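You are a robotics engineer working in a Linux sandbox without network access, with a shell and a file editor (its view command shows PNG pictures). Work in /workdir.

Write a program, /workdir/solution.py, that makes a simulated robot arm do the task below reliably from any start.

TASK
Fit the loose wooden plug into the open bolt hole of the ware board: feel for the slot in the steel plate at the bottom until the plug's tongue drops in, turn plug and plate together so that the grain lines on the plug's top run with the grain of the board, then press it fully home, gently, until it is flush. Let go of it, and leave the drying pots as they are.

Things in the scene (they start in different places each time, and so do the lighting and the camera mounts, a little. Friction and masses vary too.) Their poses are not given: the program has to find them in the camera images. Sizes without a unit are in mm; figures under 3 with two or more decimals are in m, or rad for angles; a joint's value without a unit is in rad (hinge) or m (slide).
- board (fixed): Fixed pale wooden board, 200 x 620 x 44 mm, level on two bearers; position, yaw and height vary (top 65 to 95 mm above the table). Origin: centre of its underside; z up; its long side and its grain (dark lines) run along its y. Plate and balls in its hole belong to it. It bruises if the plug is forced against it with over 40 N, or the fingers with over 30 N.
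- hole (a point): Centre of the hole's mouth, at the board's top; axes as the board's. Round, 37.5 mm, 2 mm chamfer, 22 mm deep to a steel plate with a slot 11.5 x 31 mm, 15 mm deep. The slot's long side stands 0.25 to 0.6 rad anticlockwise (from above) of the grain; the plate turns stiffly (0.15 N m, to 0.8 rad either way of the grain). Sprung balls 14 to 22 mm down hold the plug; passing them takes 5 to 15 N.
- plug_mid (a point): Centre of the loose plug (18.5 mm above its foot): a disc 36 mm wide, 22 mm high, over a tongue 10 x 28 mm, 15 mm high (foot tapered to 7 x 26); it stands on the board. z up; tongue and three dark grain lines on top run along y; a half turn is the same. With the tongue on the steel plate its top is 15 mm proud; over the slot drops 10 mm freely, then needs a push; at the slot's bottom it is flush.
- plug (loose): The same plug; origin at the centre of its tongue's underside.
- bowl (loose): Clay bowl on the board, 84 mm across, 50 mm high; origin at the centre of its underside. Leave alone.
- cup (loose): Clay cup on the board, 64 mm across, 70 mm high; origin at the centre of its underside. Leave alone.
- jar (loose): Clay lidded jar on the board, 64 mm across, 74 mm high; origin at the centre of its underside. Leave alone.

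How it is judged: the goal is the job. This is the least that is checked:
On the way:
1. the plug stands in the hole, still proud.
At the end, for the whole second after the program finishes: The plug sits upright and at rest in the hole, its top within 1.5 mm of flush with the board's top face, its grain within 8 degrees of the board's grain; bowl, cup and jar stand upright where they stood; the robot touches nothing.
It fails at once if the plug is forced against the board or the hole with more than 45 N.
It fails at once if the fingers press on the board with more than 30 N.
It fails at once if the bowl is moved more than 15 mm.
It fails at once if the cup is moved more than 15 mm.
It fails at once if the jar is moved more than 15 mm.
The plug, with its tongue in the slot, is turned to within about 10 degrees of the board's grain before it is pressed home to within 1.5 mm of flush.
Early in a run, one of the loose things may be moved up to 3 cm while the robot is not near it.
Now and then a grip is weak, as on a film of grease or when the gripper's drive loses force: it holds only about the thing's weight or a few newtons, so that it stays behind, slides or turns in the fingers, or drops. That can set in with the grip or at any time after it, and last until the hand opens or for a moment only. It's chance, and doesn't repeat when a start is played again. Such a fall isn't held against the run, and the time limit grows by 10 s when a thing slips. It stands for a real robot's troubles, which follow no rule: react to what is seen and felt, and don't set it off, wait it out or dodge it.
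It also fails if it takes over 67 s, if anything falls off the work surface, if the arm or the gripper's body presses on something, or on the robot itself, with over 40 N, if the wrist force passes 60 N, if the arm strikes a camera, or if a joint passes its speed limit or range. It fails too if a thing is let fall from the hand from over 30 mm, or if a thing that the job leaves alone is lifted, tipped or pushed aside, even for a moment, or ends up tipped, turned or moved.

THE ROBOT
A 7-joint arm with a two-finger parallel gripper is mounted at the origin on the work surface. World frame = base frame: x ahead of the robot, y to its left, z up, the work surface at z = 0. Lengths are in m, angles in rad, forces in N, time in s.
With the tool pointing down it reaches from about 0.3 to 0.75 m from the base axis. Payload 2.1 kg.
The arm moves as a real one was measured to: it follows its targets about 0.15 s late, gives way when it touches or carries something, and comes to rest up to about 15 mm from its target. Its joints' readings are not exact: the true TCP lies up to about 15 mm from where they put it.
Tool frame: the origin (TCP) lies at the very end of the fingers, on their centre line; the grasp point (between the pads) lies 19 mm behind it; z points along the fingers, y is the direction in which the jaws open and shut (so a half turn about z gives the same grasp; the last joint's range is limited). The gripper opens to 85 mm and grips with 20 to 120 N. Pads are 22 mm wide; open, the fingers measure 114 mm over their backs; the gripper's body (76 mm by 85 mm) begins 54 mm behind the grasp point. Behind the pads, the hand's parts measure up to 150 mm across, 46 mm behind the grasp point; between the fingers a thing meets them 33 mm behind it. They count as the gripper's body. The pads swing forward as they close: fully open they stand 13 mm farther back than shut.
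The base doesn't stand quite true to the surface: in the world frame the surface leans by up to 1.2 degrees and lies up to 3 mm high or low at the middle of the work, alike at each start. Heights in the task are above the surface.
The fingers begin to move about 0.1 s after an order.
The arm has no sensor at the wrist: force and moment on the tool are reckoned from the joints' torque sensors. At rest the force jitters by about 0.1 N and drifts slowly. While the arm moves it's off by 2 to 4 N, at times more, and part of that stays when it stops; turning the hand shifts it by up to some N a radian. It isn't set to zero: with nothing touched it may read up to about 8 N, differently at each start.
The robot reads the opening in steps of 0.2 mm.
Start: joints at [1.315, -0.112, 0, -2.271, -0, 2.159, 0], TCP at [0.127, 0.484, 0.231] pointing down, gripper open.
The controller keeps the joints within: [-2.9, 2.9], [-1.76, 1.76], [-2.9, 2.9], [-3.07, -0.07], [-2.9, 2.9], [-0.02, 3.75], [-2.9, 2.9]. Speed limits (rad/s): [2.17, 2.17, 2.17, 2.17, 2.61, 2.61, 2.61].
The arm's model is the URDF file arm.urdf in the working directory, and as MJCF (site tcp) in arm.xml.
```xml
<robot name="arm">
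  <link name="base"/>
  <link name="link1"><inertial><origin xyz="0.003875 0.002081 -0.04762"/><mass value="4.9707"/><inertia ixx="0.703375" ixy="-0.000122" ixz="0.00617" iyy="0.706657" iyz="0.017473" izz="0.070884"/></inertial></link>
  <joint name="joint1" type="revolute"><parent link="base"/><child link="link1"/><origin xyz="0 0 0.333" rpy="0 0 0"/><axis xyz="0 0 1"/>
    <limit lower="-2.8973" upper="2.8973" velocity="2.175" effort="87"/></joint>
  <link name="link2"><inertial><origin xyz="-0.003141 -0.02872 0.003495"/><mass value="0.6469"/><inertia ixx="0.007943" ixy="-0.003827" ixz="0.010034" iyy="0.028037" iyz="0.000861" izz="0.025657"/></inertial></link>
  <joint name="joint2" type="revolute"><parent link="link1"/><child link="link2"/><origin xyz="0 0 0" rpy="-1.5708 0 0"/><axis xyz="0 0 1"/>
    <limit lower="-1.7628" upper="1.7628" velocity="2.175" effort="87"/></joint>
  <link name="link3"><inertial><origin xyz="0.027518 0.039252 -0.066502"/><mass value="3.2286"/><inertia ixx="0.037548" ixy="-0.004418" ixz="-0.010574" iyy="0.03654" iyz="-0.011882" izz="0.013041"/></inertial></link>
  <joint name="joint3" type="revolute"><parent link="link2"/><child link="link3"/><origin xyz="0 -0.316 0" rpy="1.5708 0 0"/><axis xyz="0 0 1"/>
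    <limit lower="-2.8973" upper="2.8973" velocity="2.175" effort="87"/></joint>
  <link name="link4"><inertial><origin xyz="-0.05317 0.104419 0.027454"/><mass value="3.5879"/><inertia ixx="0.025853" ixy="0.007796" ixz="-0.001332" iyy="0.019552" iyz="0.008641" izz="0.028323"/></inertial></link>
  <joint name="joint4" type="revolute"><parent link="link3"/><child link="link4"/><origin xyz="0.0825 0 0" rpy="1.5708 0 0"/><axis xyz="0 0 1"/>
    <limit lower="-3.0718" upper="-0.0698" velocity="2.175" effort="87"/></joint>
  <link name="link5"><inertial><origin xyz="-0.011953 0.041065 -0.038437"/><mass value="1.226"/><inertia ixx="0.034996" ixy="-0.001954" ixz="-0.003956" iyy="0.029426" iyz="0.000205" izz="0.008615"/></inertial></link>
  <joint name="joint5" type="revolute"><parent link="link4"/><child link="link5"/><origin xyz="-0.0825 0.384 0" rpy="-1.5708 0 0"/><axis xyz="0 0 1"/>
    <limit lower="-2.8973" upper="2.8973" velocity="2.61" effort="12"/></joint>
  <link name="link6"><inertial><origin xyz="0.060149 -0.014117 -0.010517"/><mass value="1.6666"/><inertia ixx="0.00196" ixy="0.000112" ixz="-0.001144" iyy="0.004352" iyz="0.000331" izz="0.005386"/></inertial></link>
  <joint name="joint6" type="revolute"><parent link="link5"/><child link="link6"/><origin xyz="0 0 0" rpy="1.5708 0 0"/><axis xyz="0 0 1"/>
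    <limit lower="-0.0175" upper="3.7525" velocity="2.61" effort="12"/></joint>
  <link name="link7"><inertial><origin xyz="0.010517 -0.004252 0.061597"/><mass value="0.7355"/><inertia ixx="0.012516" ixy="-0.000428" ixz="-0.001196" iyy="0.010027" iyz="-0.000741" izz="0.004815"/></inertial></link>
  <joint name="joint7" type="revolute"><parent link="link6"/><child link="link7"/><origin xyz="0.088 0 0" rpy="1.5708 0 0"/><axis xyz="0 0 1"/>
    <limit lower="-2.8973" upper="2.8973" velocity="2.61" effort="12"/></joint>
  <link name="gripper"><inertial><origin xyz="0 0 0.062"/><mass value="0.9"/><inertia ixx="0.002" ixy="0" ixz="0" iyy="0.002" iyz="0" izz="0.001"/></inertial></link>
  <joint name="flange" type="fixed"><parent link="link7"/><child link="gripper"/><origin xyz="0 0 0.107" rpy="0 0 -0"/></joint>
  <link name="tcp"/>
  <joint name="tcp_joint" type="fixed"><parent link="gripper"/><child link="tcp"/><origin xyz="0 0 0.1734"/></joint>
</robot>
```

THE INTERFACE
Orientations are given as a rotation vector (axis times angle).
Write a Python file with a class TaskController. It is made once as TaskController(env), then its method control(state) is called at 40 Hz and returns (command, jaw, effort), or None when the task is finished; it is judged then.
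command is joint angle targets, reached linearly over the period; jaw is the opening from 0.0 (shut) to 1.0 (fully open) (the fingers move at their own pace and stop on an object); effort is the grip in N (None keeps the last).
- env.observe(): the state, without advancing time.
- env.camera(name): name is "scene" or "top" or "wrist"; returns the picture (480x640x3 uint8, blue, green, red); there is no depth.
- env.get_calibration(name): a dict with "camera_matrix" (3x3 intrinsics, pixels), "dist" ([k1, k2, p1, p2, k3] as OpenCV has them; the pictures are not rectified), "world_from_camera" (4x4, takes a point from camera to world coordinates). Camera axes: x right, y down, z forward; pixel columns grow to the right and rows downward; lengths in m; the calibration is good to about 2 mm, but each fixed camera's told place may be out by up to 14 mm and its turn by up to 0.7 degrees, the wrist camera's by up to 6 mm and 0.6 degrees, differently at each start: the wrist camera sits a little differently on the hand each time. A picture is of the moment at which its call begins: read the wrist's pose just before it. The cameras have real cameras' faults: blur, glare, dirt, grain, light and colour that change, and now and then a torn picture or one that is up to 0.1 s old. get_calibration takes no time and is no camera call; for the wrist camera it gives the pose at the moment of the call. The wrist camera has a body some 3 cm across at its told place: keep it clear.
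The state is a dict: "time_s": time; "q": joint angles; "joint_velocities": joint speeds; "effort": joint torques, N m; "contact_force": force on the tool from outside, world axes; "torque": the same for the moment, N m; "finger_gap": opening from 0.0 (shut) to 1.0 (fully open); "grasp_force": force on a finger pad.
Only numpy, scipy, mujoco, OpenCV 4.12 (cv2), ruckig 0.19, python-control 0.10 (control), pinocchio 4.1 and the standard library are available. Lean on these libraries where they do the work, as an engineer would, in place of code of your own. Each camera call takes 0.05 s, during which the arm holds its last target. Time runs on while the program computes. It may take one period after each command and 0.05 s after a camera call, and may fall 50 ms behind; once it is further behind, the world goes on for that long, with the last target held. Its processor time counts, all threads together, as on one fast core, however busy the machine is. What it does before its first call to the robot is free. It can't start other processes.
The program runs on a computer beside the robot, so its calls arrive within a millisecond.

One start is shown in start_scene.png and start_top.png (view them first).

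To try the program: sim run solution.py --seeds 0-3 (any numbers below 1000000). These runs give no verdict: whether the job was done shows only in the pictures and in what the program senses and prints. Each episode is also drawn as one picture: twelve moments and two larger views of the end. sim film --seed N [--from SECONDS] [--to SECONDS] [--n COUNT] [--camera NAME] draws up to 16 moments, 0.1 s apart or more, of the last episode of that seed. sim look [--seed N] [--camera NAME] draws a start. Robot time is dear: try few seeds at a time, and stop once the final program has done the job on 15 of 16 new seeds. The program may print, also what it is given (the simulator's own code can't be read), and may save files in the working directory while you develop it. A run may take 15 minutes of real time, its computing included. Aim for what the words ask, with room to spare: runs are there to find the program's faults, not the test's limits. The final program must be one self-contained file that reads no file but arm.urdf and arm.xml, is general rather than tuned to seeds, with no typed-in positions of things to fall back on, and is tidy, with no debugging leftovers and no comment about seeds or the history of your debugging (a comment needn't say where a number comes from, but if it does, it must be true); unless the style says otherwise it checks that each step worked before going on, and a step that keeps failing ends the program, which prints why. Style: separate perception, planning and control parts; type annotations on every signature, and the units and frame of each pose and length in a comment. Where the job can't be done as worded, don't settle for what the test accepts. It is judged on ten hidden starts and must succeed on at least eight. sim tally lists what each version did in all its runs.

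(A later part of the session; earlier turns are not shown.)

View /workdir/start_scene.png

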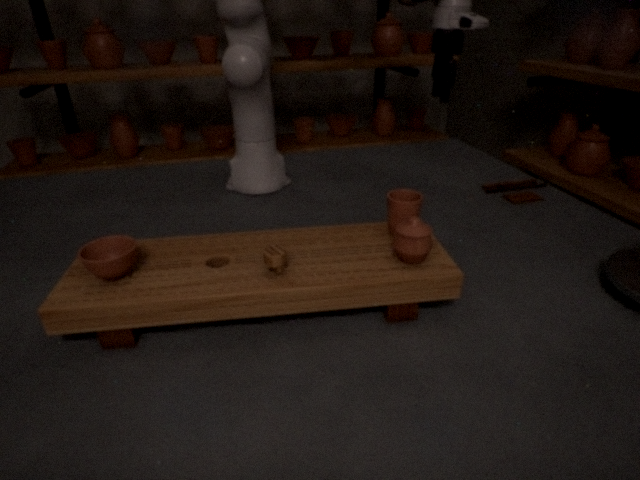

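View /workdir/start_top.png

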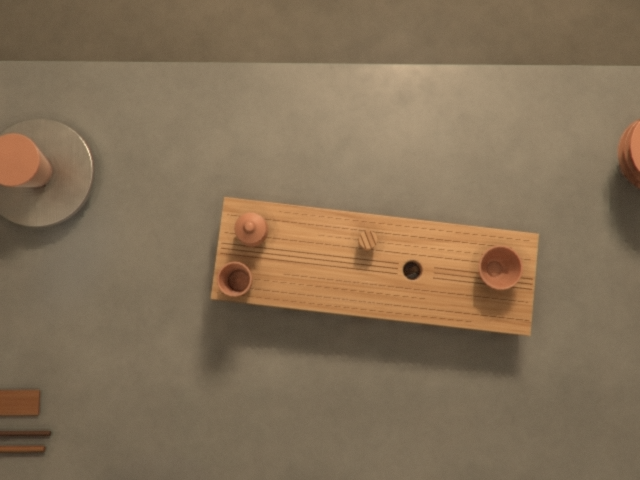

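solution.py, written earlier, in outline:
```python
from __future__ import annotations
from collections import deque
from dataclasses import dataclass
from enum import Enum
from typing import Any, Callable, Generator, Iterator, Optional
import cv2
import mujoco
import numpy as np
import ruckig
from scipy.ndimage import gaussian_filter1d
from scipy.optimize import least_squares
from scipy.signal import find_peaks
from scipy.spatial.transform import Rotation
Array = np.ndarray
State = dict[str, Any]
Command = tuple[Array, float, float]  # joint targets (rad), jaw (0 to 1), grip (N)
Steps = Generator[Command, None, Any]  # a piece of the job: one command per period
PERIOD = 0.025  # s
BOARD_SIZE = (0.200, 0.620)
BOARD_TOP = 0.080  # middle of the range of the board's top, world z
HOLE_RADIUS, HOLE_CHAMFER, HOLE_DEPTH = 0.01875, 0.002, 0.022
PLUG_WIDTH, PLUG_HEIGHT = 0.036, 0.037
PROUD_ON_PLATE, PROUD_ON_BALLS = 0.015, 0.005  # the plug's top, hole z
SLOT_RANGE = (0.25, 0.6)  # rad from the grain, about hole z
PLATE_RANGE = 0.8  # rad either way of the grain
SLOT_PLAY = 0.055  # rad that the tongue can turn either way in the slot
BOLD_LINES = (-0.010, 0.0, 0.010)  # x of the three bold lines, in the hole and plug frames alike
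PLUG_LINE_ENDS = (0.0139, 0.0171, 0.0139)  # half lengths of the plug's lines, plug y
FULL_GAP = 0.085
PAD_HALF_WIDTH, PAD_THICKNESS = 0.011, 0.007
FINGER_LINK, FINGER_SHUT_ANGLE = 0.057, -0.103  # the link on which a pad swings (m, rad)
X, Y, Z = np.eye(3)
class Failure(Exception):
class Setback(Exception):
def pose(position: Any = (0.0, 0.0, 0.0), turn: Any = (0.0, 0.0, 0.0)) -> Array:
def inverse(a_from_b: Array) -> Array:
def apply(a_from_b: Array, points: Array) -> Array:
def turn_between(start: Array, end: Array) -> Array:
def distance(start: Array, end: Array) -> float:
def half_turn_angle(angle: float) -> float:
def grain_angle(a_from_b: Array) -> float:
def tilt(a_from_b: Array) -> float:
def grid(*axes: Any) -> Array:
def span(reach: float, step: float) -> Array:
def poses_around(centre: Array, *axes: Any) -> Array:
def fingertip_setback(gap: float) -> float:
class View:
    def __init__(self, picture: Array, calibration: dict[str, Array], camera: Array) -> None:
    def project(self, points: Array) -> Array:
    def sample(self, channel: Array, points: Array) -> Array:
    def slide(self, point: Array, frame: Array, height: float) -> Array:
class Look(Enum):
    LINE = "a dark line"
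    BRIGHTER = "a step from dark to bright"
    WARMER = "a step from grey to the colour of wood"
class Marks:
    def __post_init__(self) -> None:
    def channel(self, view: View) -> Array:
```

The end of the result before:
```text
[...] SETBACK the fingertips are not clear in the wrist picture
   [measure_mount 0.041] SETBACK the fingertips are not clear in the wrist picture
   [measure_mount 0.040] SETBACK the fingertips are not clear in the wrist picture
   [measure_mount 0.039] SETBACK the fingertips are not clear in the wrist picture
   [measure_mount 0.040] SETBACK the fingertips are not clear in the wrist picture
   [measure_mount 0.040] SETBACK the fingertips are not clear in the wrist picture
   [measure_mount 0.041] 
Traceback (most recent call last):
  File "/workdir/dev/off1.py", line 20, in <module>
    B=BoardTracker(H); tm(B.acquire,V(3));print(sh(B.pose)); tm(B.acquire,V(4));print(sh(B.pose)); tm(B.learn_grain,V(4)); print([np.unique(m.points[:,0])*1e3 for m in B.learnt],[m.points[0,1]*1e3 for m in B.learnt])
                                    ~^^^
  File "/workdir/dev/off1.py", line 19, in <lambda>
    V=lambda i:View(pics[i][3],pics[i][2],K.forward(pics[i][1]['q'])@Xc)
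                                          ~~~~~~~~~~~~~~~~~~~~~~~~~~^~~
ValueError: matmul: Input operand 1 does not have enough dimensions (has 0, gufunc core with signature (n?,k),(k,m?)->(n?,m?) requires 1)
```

```bash
cd /workdir; cat > dev/off2.py <<'E'
import sys,pickle,time; sys.path.insert(0,'.')
import solution as S
from solution import *
np.set_printoptions(precision=2,suppress=True,linewidth=170)
K=Kinematics();orig=S.fit_pose;Z_=[]
def fp(view,marks,start,*a):
    f=orig(view,marks,start,*a);print(f.support,(start[:3,3])*1e3,f.pose[:3,3]*1e3,[(find_marks(view,g,f.pose,.0015)[0].mean()*1e3).round(2) for g in marks])
    big=cv2.resize(im[310:430,170:580],None,fx=4,fy=4,interpolation=cv2.INTER_CUBIC)
    for T,col in((start,(0,0,255)),(f.pose,(0,255,0))):
      for g in marks:
        for p in view.project(apply(T,g.points)): cv2.circle(big,tuple(((p-(170,310))*4+1.5).astype(int)),2,col,-1)
    Z_.append(big);return f
S.fit_pose=fp
for f in ['p1_37202','p1_37204']:
    log,pics=pickle.load(open(f'data/{f}.pkl','rb'))
    X0=inverse(K.forward(pics[3][1]['q']))@pics[3][2]['world_from_camera']
    for i in (8,11):
        _,st,c,im=pics[i]
        try: measure_mount(View(im,c,X0),st['finger_gap']*.085)
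        except Setback: pass
cv2.imwrite('m.png',np.vstack(Z_))
E
python dev/off2.py
```

View /workdir/m.png

```text
[np.float64(1.0), np.float64(0.75), np.float64(1.0), np.float64(1.0), np.float64(1.0), np.float64(0.0)] [ 4.   -3.   -6.19] [ 3.69 -2.71 -6.59] [np.float64(-0.0), np.float64(-0.87), np.float64(0.02), np.float64(-0.02), np.float64(-0.03), np.float64(0.88)]
[np.float64(1.0), np.float64(0.25), np.float64(1.0), np.float64(1.0), np.float64(0.125), np.float64(1.0)] [  2.    -3.   -19.06] [  2.67  -2.86 -17.73] [np.float64(-0.05), np.float64(0.42), np.float64(0.05), np.float64(-0.02), np.float64(0.73), np.float64(0.04)]
[np.float64(1.0), np.float64(1.0), np.float64(0.8333333333333334), np.float64(1.0), np.float64(1.0), np.float64(1.0)] [ 1.    3.   -9.19] [ 2.46  2.93 -6.  ] [np.float64(-0.07), np.float64(0.03), np.float64(0.15), np.float64(-0.01), np.float64(0.2), np.float64(0.11)]
[np.float64(1.0), np.float64(1.0), np.float64(0.0), np.float64(1.0), np.float64(0.875), np.float64(0.0)] [  3.     3.   -16.06] [  3.38   3.   -15.27] [np.float64(-0.02), np.float64(0.02), np.float64(0.65), np.float64(0.0), np.float64(-0.06), np.float64(1.29)]
```

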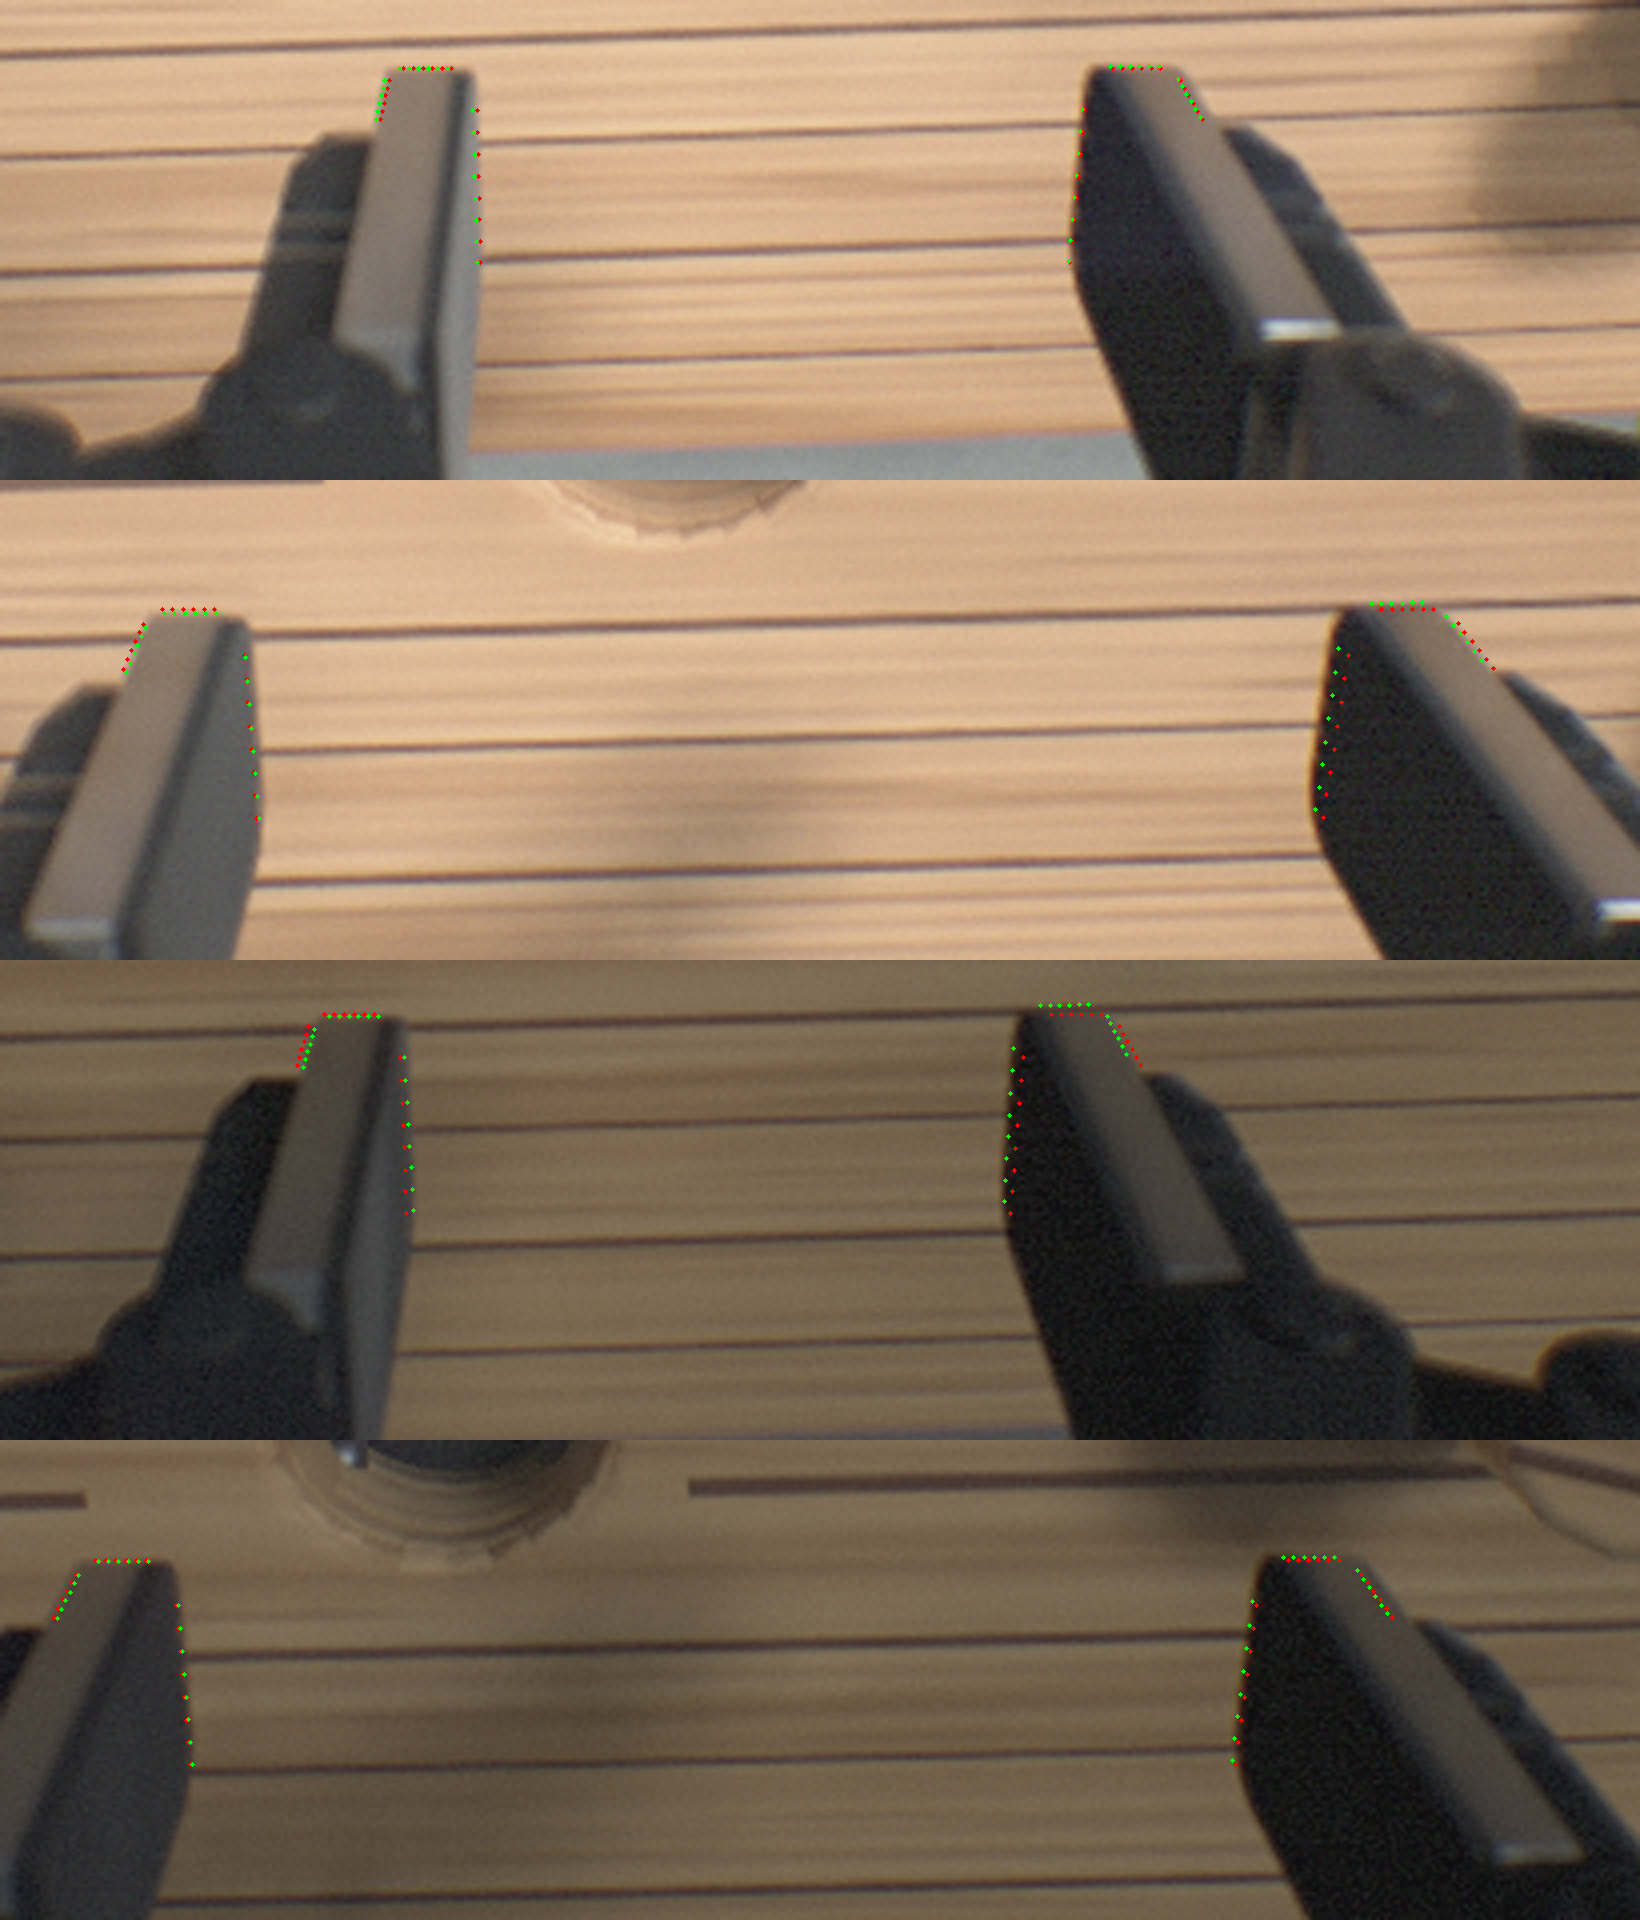

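```bash
cd /workdir; cat > dev/off3.py <<'E'
import sys,pickle,time; sys.path.insert(0,'.')
from solution import *
np.set_printoptions(precision=2,suppress=True,linewidth=170)
K=Kinematics()
def marks(gap,a,t):
    o=[]
    for side in (1,-1):
        inner,outer=side*(gap/2+a),side*(gap/2+t);z=-fingertip_setback(gap)
        o+=[Marks(Look.BRIGHTER,grid(-.011,np.linspace(inner+side*.002,outer-side*.0015,6),z),-X,Y),Marks(Look.BRIGHTER,grid(-.011,outer,z+np.linspace(-.007,-.002,6)),side*Y,Z)]
        if gap>.045 or (gap>.02 and side<0): o+=[Marks(Look.BRIGHTER,grid(np.linspace(-.007,.008,8),inner,z),-side*Y,X),Marks(Look.BRIGHTER,grid(.011,inner,z+np.linspace(-.02,-.004,8)),-side*Y,Z)]
    return o
for f,p in [('p1_37202',[3.5,-2.8,-3.5]),('p1_37204',[2.5,3,-2.5])]:
    log,pics=pickle.load(open(f'data/{f}.pkl','rb'))
    X0=inverse(K.forward(pics[3][1]['q']))@pics[3][2]['world_from_camera']
    Vs=[]
    for i in (8,9,10,11):
        im=pics[i][3] if i<11 else np.maximum(pics[11][3],pics[6][3])
        if i<11: im=cv2.morphologyEx(im,cv2.MORPH_CLOSE,np.ones((7,1)))
        Vs.append((View(im,pics[i][2],X0),pics[i][1]['finger_gap']*.085))
    p=np.r_[np.array(p)*1e-3,0,0,0,-.0003,.0073]
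    for it in range(3):
        obs=[]
        for v,g in Vs:
            T=pose(p[:3],p[3:6]);o=[]
            for m in marks(g,*p[6:]):
                off,ok=find_marks(v,m,T,.0015);Q=m.points+m.across*off[:,None];uv=v.project(apply(T,Q));t=v.project(apply(T,Q+1e-4*m.along))-uv;o.append((uv,t[:,::-1]*(1,-1)/np.linalg.norm(t,axis=1)[:,None],ok,off))
            obs.append(o)
        def res(p): return np.concatenate([((v.project(apply(pose(p[:3],p[3:6]),m.points))-uv)*n).sum(1)[ok] for (v,g),o in zip(Vs,obs) for m,(uv,n,ok,_) in zip(marks(g,*p[6:]),o)]+[p[3:6]/.005])
        p=least_squares(res,p,x_scale=.001,loss='soft_l1',f_scale=.4).x
    print(p*1e3)
    for (v,g),o in zip(Vs,obs): print(round(g*1e3,1),np.array([np.median(z[3])*1e3 for z in o]))
E
python dev/off3.py
```

```text
[  3.36  -2.87  -4.35 -12.98  32.38  -1.34  -0.07   7.16]
51.0 [ 0.13  0.03 -0.18 -1.6  -0.27  0.18  0.34 -0.41]
35.8 [ 0.18 -0.23 -0.18 -0.04  0.29 -0.3 ]
0.0 [ 0.01  0.02 -0.16 -0.23]
85.1 [-0.17  0.16  0.29 -0.21 -0.59  0.07  0.53 -0.38]
[ 2.46  3.   -3.66 -8.69 25.78 -6.67 -0.11  7.07]
51.0 [-0.   -0.04  0.13 -0.14  0.46  0.09  0.24 -0.2 ]
35.8 [-0.4   0.07 -0.52 -0.03  0.15 -0.18]
0.0 [-0.06 -0.39 -0.11 -0.11]
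85.1 [-0.15  0.11  0.35 -0.46 -0.77  0.05  0.47 -0.19]
```

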